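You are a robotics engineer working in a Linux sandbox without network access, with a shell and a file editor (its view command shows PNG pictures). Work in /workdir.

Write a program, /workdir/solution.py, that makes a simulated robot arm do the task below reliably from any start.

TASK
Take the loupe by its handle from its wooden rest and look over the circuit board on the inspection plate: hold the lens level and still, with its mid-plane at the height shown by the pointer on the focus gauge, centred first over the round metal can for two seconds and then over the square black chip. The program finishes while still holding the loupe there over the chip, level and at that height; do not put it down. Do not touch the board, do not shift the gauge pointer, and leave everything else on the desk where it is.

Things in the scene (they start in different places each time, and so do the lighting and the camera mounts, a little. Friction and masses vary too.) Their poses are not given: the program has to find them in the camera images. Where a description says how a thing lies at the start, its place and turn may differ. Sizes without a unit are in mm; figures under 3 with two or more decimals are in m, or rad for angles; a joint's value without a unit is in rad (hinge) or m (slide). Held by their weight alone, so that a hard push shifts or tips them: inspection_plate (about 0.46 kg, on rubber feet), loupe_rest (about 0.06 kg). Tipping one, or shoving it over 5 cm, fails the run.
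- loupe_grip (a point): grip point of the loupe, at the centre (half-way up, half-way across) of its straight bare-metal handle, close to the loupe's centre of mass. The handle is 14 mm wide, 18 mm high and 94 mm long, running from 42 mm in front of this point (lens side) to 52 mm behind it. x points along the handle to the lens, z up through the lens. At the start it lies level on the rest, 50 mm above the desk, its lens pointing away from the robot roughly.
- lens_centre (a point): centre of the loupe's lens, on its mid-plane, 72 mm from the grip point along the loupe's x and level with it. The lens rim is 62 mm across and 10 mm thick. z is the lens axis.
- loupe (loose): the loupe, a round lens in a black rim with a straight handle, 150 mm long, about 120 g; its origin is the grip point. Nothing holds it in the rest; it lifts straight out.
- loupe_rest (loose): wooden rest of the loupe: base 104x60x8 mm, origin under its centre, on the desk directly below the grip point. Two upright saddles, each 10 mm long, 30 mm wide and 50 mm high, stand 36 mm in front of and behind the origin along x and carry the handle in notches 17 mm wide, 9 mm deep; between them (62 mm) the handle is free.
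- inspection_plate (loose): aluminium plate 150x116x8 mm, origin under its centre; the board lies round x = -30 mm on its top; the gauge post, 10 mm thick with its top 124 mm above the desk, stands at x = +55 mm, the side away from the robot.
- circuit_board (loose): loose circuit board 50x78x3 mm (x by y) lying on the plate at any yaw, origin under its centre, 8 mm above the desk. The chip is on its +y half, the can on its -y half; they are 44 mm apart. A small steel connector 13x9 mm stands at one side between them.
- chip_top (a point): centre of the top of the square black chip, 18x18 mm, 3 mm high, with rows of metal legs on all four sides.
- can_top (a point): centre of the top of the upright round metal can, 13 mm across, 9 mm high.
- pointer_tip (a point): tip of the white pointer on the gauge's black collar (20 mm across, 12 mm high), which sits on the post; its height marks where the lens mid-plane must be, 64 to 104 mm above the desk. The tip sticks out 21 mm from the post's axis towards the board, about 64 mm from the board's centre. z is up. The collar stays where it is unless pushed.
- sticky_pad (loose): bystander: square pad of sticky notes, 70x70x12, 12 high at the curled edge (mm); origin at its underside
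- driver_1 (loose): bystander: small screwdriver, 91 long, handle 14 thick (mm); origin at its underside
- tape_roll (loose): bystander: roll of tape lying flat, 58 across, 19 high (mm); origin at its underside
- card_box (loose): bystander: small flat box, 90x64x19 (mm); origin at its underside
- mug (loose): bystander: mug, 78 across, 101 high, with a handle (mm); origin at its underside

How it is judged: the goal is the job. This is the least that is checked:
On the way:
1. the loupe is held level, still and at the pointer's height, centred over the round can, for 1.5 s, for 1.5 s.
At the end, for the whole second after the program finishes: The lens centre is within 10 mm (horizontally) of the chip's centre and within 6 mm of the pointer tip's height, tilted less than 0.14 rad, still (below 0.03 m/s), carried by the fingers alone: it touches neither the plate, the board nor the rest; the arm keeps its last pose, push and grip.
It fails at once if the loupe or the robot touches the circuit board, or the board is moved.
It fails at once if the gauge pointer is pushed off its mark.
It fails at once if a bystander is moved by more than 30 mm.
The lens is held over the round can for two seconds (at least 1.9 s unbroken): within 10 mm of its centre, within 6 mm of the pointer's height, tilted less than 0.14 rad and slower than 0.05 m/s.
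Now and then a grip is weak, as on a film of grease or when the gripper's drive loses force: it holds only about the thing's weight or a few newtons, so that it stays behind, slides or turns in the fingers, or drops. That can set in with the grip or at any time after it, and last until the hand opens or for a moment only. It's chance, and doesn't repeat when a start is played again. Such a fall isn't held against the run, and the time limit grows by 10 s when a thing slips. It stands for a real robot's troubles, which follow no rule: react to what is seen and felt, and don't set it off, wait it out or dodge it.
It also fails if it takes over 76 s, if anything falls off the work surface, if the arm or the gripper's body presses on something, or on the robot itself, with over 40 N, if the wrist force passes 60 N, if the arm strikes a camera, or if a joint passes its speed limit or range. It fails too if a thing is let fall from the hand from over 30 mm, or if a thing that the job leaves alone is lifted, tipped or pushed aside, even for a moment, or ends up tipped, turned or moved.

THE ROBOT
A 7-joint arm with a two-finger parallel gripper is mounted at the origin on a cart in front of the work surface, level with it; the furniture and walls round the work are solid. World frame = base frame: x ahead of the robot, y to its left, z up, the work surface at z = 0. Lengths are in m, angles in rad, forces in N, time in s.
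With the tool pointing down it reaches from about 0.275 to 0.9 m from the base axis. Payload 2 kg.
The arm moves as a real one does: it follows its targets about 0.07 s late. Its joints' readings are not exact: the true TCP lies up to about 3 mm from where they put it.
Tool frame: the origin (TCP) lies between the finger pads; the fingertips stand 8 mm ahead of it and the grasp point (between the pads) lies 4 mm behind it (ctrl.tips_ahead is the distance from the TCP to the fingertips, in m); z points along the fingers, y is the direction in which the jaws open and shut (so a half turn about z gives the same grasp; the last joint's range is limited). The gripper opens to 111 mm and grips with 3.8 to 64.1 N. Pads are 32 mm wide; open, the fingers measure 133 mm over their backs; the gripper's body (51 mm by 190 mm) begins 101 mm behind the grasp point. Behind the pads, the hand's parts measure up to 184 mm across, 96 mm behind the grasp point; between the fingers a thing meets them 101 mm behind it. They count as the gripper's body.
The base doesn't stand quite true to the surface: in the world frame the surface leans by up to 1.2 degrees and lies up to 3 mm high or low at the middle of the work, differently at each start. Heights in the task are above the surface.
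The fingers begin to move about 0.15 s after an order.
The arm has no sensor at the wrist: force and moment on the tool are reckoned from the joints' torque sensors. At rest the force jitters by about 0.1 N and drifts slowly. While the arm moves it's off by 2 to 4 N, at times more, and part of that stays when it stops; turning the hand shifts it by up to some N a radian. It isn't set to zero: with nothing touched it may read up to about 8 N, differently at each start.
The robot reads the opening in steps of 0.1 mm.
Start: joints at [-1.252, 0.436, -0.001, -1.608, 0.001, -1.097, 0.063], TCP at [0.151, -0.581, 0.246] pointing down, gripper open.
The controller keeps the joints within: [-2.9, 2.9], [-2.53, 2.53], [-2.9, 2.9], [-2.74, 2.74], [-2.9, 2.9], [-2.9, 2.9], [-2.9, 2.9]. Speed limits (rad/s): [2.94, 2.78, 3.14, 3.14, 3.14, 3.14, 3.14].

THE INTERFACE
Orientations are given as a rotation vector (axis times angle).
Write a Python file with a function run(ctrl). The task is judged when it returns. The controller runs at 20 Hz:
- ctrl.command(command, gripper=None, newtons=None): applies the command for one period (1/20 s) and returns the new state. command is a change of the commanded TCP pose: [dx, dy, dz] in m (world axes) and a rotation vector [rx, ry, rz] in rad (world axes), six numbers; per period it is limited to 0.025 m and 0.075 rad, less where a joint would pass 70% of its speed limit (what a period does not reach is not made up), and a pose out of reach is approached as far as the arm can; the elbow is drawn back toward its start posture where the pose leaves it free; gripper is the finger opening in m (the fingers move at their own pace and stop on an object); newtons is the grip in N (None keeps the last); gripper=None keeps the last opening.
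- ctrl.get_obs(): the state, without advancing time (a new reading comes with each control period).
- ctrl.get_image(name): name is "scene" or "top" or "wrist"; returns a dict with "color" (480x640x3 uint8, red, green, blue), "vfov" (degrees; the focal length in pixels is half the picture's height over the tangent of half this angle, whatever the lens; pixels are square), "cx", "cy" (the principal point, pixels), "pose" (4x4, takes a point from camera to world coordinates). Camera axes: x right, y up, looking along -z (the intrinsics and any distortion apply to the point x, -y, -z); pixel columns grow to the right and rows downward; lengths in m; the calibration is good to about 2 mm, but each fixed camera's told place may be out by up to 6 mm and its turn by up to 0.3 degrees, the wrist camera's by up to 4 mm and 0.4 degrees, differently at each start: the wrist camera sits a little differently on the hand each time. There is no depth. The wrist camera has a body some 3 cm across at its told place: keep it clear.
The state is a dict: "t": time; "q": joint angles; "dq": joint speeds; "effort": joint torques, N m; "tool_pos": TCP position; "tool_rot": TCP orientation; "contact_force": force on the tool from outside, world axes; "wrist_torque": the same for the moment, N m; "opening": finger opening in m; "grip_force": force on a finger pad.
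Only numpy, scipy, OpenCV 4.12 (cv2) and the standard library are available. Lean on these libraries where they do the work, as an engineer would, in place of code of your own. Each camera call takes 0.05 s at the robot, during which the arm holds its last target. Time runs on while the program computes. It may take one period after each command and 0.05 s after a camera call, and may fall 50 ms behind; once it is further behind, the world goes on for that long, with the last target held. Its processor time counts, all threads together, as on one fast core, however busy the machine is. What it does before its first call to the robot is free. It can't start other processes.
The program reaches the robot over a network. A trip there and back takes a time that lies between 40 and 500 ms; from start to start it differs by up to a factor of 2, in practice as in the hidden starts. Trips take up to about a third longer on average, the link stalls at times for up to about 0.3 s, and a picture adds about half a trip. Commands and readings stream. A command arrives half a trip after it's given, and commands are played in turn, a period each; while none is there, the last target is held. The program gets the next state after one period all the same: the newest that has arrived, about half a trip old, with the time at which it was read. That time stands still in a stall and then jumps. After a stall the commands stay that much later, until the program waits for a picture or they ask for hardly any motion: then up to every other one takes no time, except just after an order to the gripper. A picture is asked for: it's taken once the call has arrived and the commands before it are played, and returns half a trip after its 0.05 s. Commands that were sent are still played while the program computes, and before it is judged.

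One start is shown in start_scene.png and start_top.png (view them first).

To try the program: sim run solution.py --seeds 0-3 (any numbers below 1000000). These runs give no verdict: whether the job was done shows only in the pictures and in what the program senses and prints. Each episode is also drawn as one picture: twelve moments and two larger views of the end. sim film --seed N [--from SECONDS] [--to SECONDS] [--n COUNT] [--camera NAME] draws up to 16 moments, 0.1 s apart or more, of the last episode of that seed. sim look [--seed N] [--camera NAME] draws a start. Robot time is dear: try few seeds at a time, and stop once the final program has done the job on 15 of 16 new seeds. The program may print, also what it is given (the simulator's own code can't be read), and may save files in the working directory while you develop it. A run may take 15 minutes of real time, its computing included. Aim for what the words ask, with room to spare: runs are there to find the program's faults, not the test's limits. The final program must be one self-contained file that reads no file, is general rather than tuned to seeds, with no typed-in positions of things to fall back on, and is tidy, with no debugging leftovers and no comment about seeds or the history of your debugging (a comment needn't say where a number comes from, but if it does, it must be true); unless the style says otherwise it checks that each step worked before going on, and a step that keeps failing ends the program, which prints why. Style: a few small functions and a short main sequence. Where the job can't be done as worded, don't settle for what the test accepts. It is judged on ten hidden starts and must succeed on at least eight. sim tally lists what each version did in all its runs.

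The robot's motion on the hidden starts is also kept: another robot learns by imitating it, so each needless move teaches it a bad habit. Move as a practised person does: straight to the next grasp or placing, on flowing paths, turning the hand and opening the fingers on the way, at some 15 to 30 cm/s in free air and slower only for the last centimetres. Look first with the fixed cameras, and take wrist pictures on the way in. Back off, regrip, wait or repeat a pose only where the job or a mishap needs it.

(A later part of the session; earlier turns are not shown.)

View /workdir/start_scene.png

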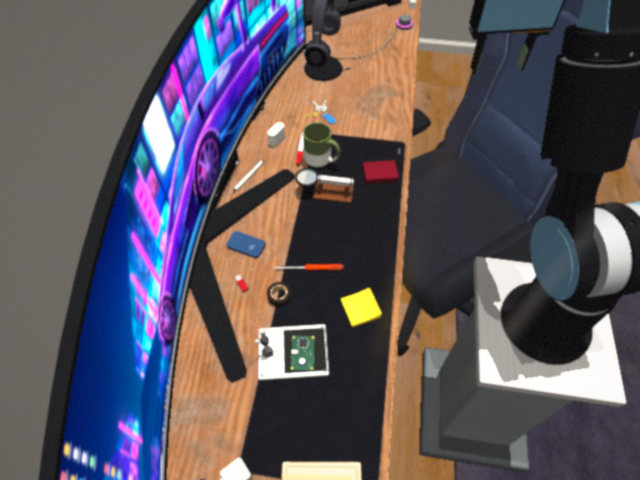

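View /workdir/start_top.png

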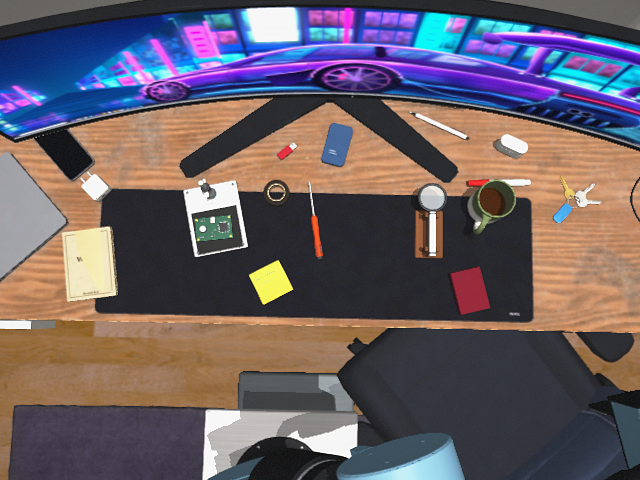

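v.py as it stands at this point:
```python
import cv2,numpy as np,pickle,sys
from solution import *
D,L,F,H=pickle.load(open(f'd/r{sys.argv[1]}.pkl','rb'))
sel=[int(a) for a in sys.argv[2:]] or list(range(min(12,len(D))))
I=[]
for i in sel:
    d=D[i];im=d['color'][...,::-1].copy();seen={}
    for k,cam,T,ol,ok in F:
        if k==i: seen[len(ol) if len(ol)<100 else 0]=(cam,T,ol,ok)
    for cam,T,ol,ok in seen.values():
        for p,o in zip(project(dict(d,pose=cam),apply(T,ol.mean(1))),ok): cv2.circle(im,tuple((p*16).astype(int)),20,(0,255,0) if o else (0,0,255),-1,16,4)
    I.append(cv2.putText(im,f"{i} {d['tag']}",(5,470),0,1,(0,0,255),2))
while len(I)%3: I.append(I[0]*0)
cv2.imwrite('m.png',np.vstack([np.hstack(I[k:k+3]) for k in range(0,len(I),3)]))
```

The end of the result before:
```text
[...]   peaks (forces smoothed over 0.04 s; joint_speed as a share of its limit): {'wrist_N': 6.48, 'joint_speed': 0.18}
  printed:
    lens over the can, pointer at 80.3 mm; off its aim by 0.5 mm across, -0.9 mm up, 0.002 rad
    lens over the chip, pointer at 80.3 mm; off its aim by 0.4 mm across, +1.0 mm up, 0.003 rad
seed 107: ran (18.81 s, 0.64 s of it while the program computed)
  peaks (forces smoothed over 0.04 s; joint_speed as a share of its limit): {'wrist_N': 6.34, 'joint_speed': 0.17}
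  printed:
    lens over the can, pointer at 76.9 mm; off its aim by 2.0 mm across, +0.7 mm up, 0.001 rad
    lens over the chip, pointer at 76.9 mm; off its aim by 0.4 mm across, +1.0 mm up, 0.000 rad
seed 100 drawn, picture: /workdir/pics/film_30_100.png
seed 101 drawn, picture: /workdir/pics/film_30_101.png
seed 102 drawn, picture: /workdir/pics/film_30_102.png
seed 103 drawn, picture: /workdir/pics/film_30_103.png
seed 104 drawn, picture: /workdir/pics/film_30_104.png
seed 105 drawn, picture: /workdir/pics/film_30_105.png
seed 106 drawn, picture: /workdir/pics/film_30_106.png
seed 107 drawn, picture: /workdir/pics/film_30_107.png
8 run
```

```bash
cd /workdir; sim run solution.py --seeds 108-115; python3 - <<'E'
import cv2,glob,numpy as np
for k,name in ((100,'m.png'),(108,'n.png')):
    I=[]
    for s in range(k,k+8):
        f=cv2.imread(glob.glob(f'pics/film_*_{s}.png')[0]); I.append(cv2.resize(f[675:],None,fx=.8,fy=.8,interpolation=cv2.INTER_AREA))
    cv2.imwrite(name,np.vstack([np.hstack(I[i:i+2]) for i in range(0,8,2)]))
E
```

View /workdir/m.png

View /workdir/n.png

```text
seed 108: ran (16.47 s, 0.53 s of it while the program computed)
  peaks (forces smoothed over 0.04 s; joint_speed as a share of its limit): {'wrist_N': 6.33, 'joint_speed': 0.14}
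  printed:
    lens over the can, pointer at 73.0 mm; off its aim by 1.3 mm across, +1.7 mm up, 0.000 rad
    lens over the chip, pointer at 73.0 mm; off its aim by 0.5 mm across, -0.7 mm up, 0.002 rad
seed 109: ran (19.26 s, 0.43 s of it while the program computed)
  peaks (forces smoothed over 0.04 s; joint_speed as a share of its limit): {'wrist_N': 6.77, 'joint_speed': 0.26}
  printed:
    lens over the can, pointer at 69.7 mm; off its aim by 1.2 mm across, -0.9 mm up, 0.002 rad
    lens over the chip, pointer at 69.7 mm; off its aim by 0.7 mm across, +0.5 mm up, 0.001 rad
seed 110: ran (31.5 s, 0.85 s of it while the program computed)
  peaks (forces smoothed over 0.04 s; joint_speed as a share of its limit): {'wrist_N': 6.38, 'joint_speed': 0.21}
  printed:
    mishap: the grip is weak (the lens has moved 7 mm in the fingers)
    lens over the can, pointer at 92.4 mm; off its aim by 1.6 mm across, -0.8 mm up, 0.004 rad
    lens over the chip, pointer at 92.4 mm; off its aim by 0.5 mm across, -0.1 mm up, 0.002 rad
seed 111: ran (21.32 s, 0.87 s of it while the program computed)
  peaks (forces smoothed over 0.04 s; joint_speed as a share of its limit): {'wrist_N': 5.72, 'joint_speed': 0.16}
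  printed:
    mishap: no firm grip on the handle (23 N)
    lens over the can, pointer at 88.6 mm; off its aim by 1.7 mm across, +1.3 mm up, 0.006 rad
    lens over the chip, pointer at 88.6 mm; off its aim by 0.5 mm across, +0.7 mm up, 0.005 rad
seed 112: ran (17.53 s, 0.65 s of it while the program computed)
  peaks (forces smoothed over 0.04 s; joint_speed as a share of its limit): {'wrist_N': 6.53, 'joint_speed': 0.16}
  printed:
    lens over the can, pointer at 96.6 mm; off its aim by 1.7 mm across, +0.4 mm up, 0.000 rad
    lens over the chip, pointer at 96.6 mm; off its aim by 0.9 mm across, +0.2 mm up, 0.000 rad
seed 113: ran (17.88 s, 0.96 s of it while the program computed)
  peaks (forces smoothed over 0.04 s; joint_speed as a share of its limit): {'wrist_N': 6.43, 'joint_speed': 0.21}
  printed:
    lens over the can, pointer at 96.4 mm; off its aim by 1.4 mm across, -0.3 mm up, 0.001 rad
    lens over the chip, pointer at 96.4 mm; off its aim by 0.7 mm across, +0.4 mm up, 0.000 rad
seed 114: ran (18.3 s, 0.55 s of it while the program computed)
  peaks (forces smoothed over 0.04 s; joint_speed as a share of its limit): {'wrist_N': 6.83, 'joint_speed': 0.18}
  printed:
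    lens over the can, pointer at 67.3 mm; off its aim by 1.2 mm across, -0.0 mm up, 0.002 rad
    lens over the chip, pointer at 67.3 mm; off its aim by 0.8 mm across, +2.0 mm up, 0.007 rad
seed 115: ran (18.45 s, 0.5 s of it while the program computed)
  peaks (forces smoothed over 0.04 s; joint_speed as a share of its limit): {'wrist_N': 7.69, 'joint_speed': 0.19}
  printed:
    lens over the can, pointer at 98.6 mm; off its aim by 1.5 mm across, -0.8 mm up, 0.030 rad
    lens over the chip, pointer at 98.6 mm; off its aim by 0.9 mm across, +0.7 mm up, 0.006 rad
seed 108 drawn, picture: /workdir/pics/film_38_108.png
seed 109 drawn, picture: /workdir/pics/film_38_109.png
seed 110 drawn, picture: /workdir/pics/film_38_110.png
seed 111 drawn, picture: /workdir/pics/film_38_111.png
seed 112 drawn, picture: /workdir/pics/film_38_112.png
seed 113 drawn, picture: /workdir/pics/film_38_113.png
seed 114 drawn, picture: /workdir/pics/film_38_114.png
seed 115 drawn, picture: /workdir/pics/film_38_115.png
8 run
```

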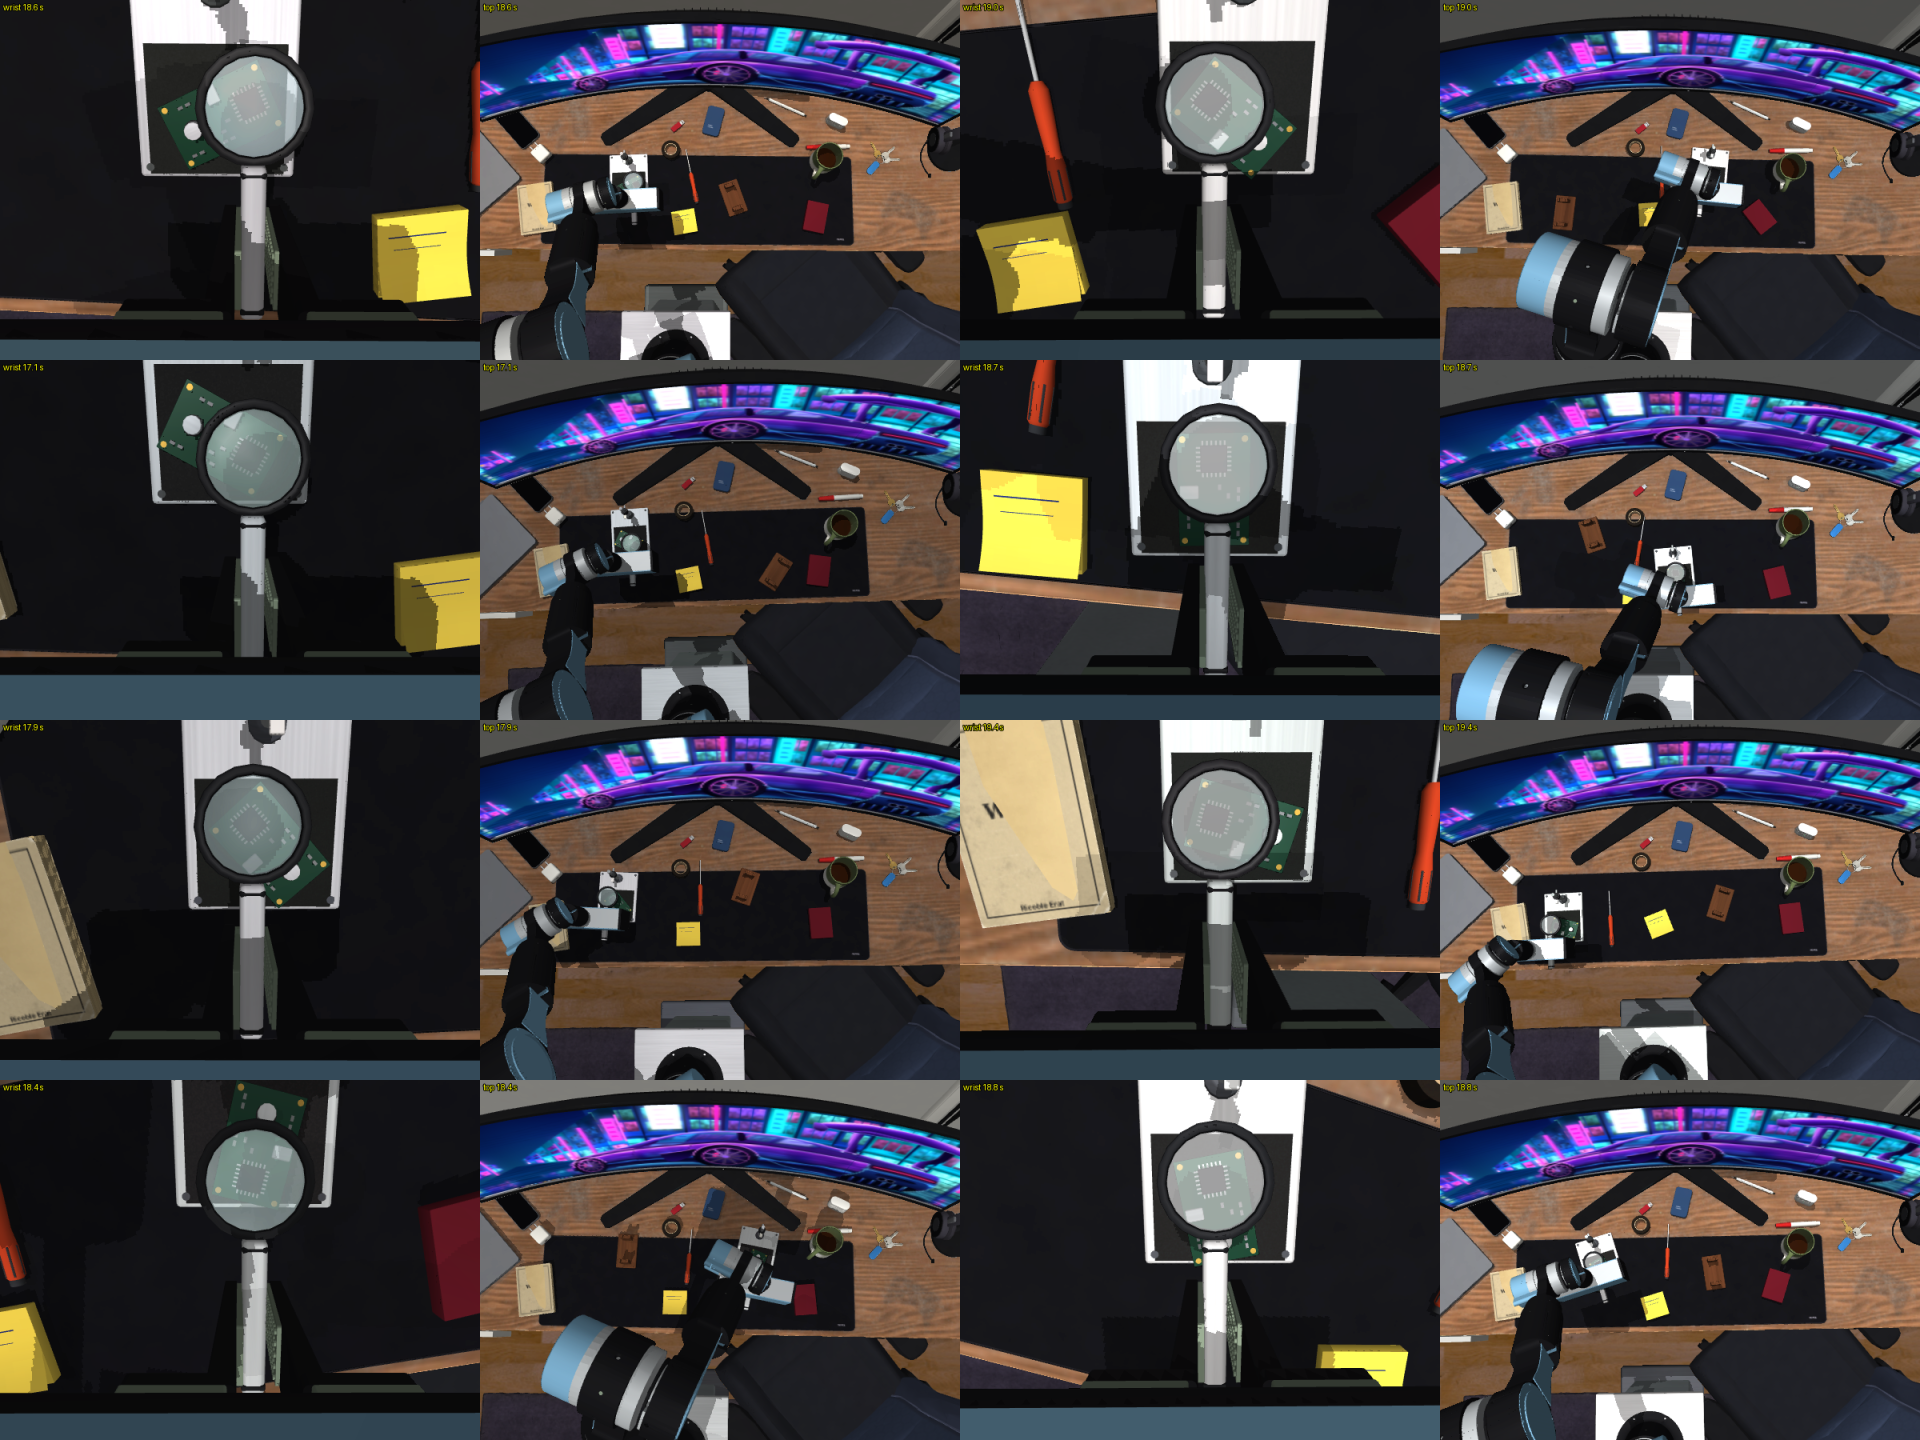

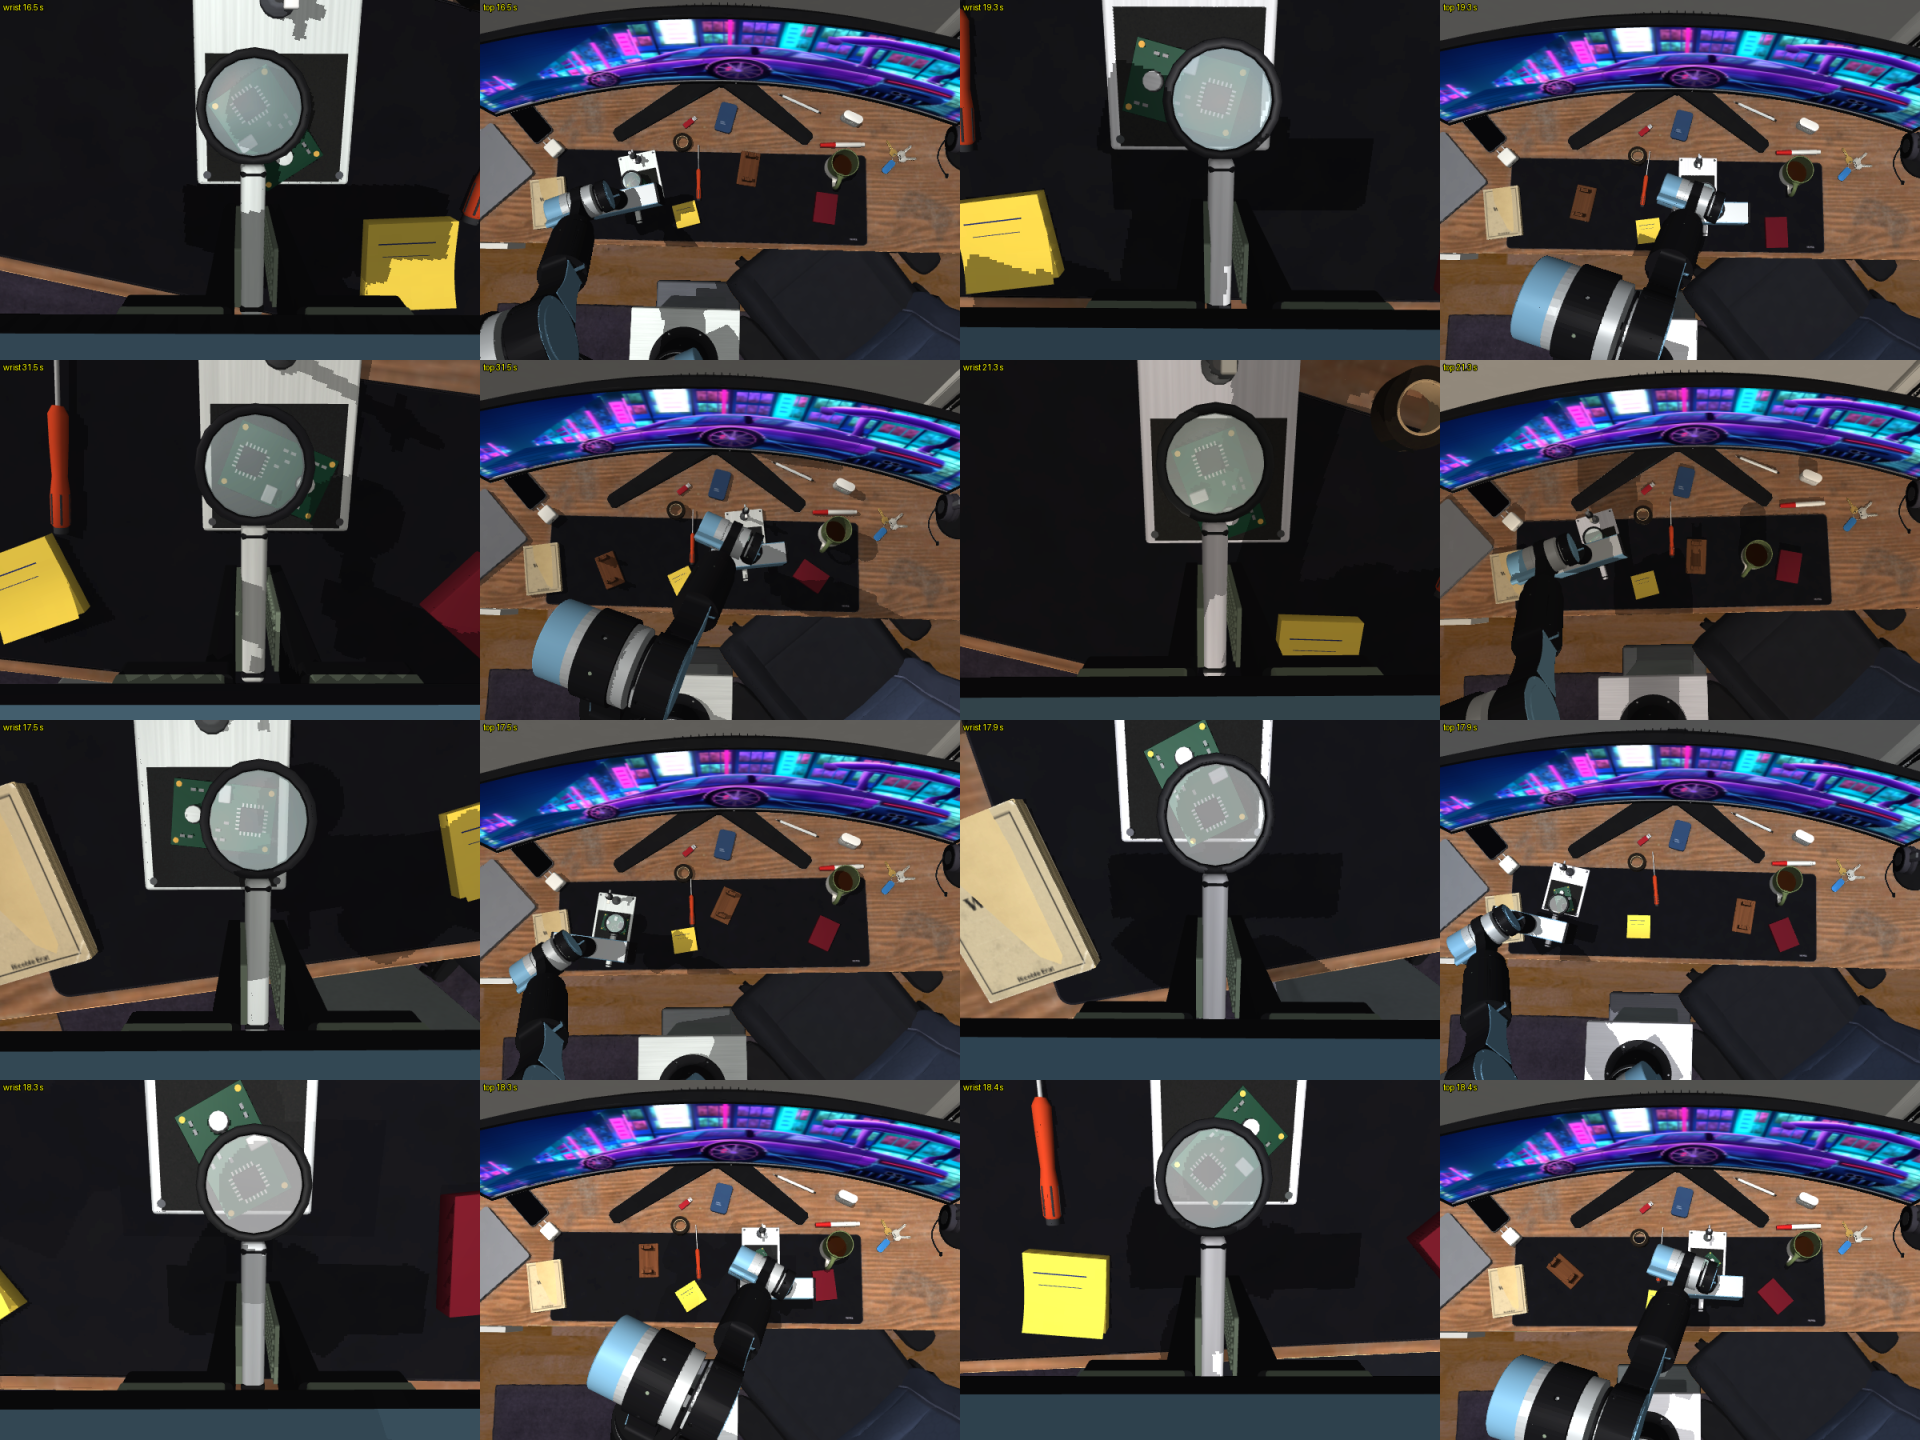

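```bash
cd /workdir; sim film --seed 110 --from 7 --to 26 --n 16 --camera wrist; sim tally; cp "$(ls -t pics/* | head -1)" m.png
```

View /workdir/m.png

```text
picture: /workdir/pics/part_0_110.png
version 1, probe.py: 2 runs, on seeds 1-2; peak wrist force 0 N, highest fall 0 mm, largest shift of a thing to be left alone 0 mm
version 2, probe.py: 2 runs, on seeds 1-2; peak wrist force 6 N, highest fall 0 mm, largest shift of a thing to be left alone 0 mm
version 3, dev.py: 3 runs, on seeds 3-5; peak wrist force 7 N, highest fall 0 mm, largest shift of a thing to be left alone 0 mm
version 4, dev.py: 6 runs, on seeds 10-15; peak wrist force 7 N, highest fall 0 mm, largest shift of a thing to be left alone 0 mm
version 5, devA.py: 3 runs, on seeds 16-18; peak wrist force 7 N, highest fall 129 mm, largest shift of a thing to be left alone 69 mm
version 6, devB.py: 2 runs, on seeds 19-20; peak wrist force 15 N, highest fall 0 mm, largest shift of a thing to be left alone 0 mm
version 7, devC.py: 2 runs, on seeds 21-22; peak wrist force 7 N, highest fall 0 mm, largest shift of a thing to be left alone 0 mm
version 8, devC.py: 2 runs, on seeds 21-22; peak wrist force 7 N, highest fall 3 mm, largest shift of a thing to be left alone 0 mm
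version 9, solution.py as it stands: 16 runs, on seeds 100-115; peak wrist force 8 N, highest fall 0 mm, largest shift of a thing to be left alone 0 mm
```

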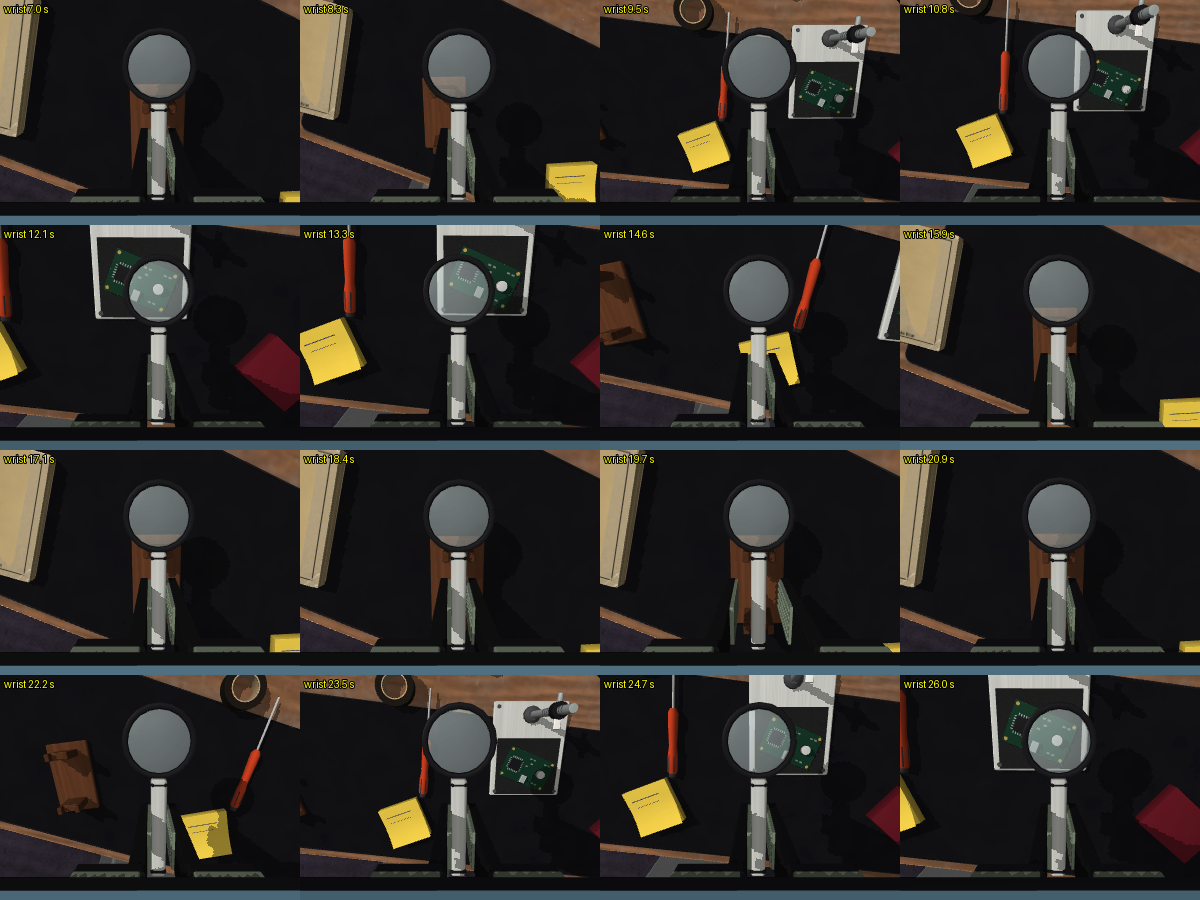

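```bash
cd /workdir; python3 v.py 15 0 4 5 6 7 8
```

View /workdir/m.png

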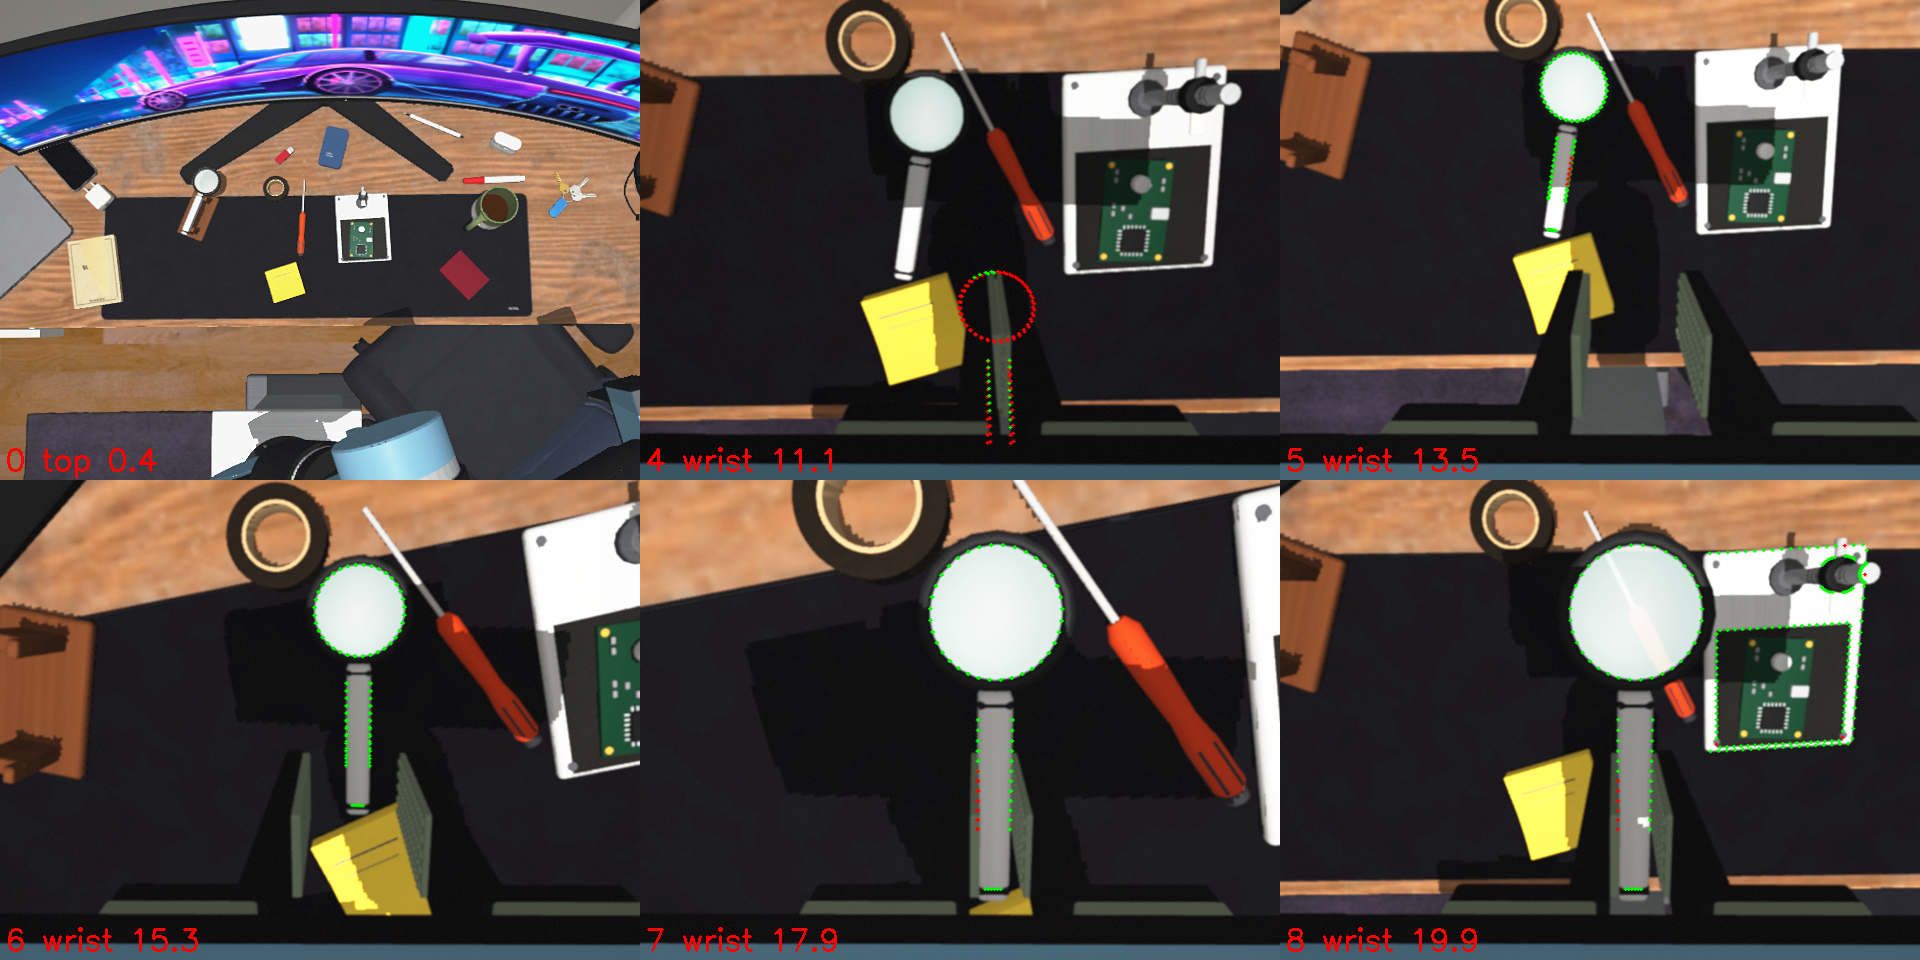

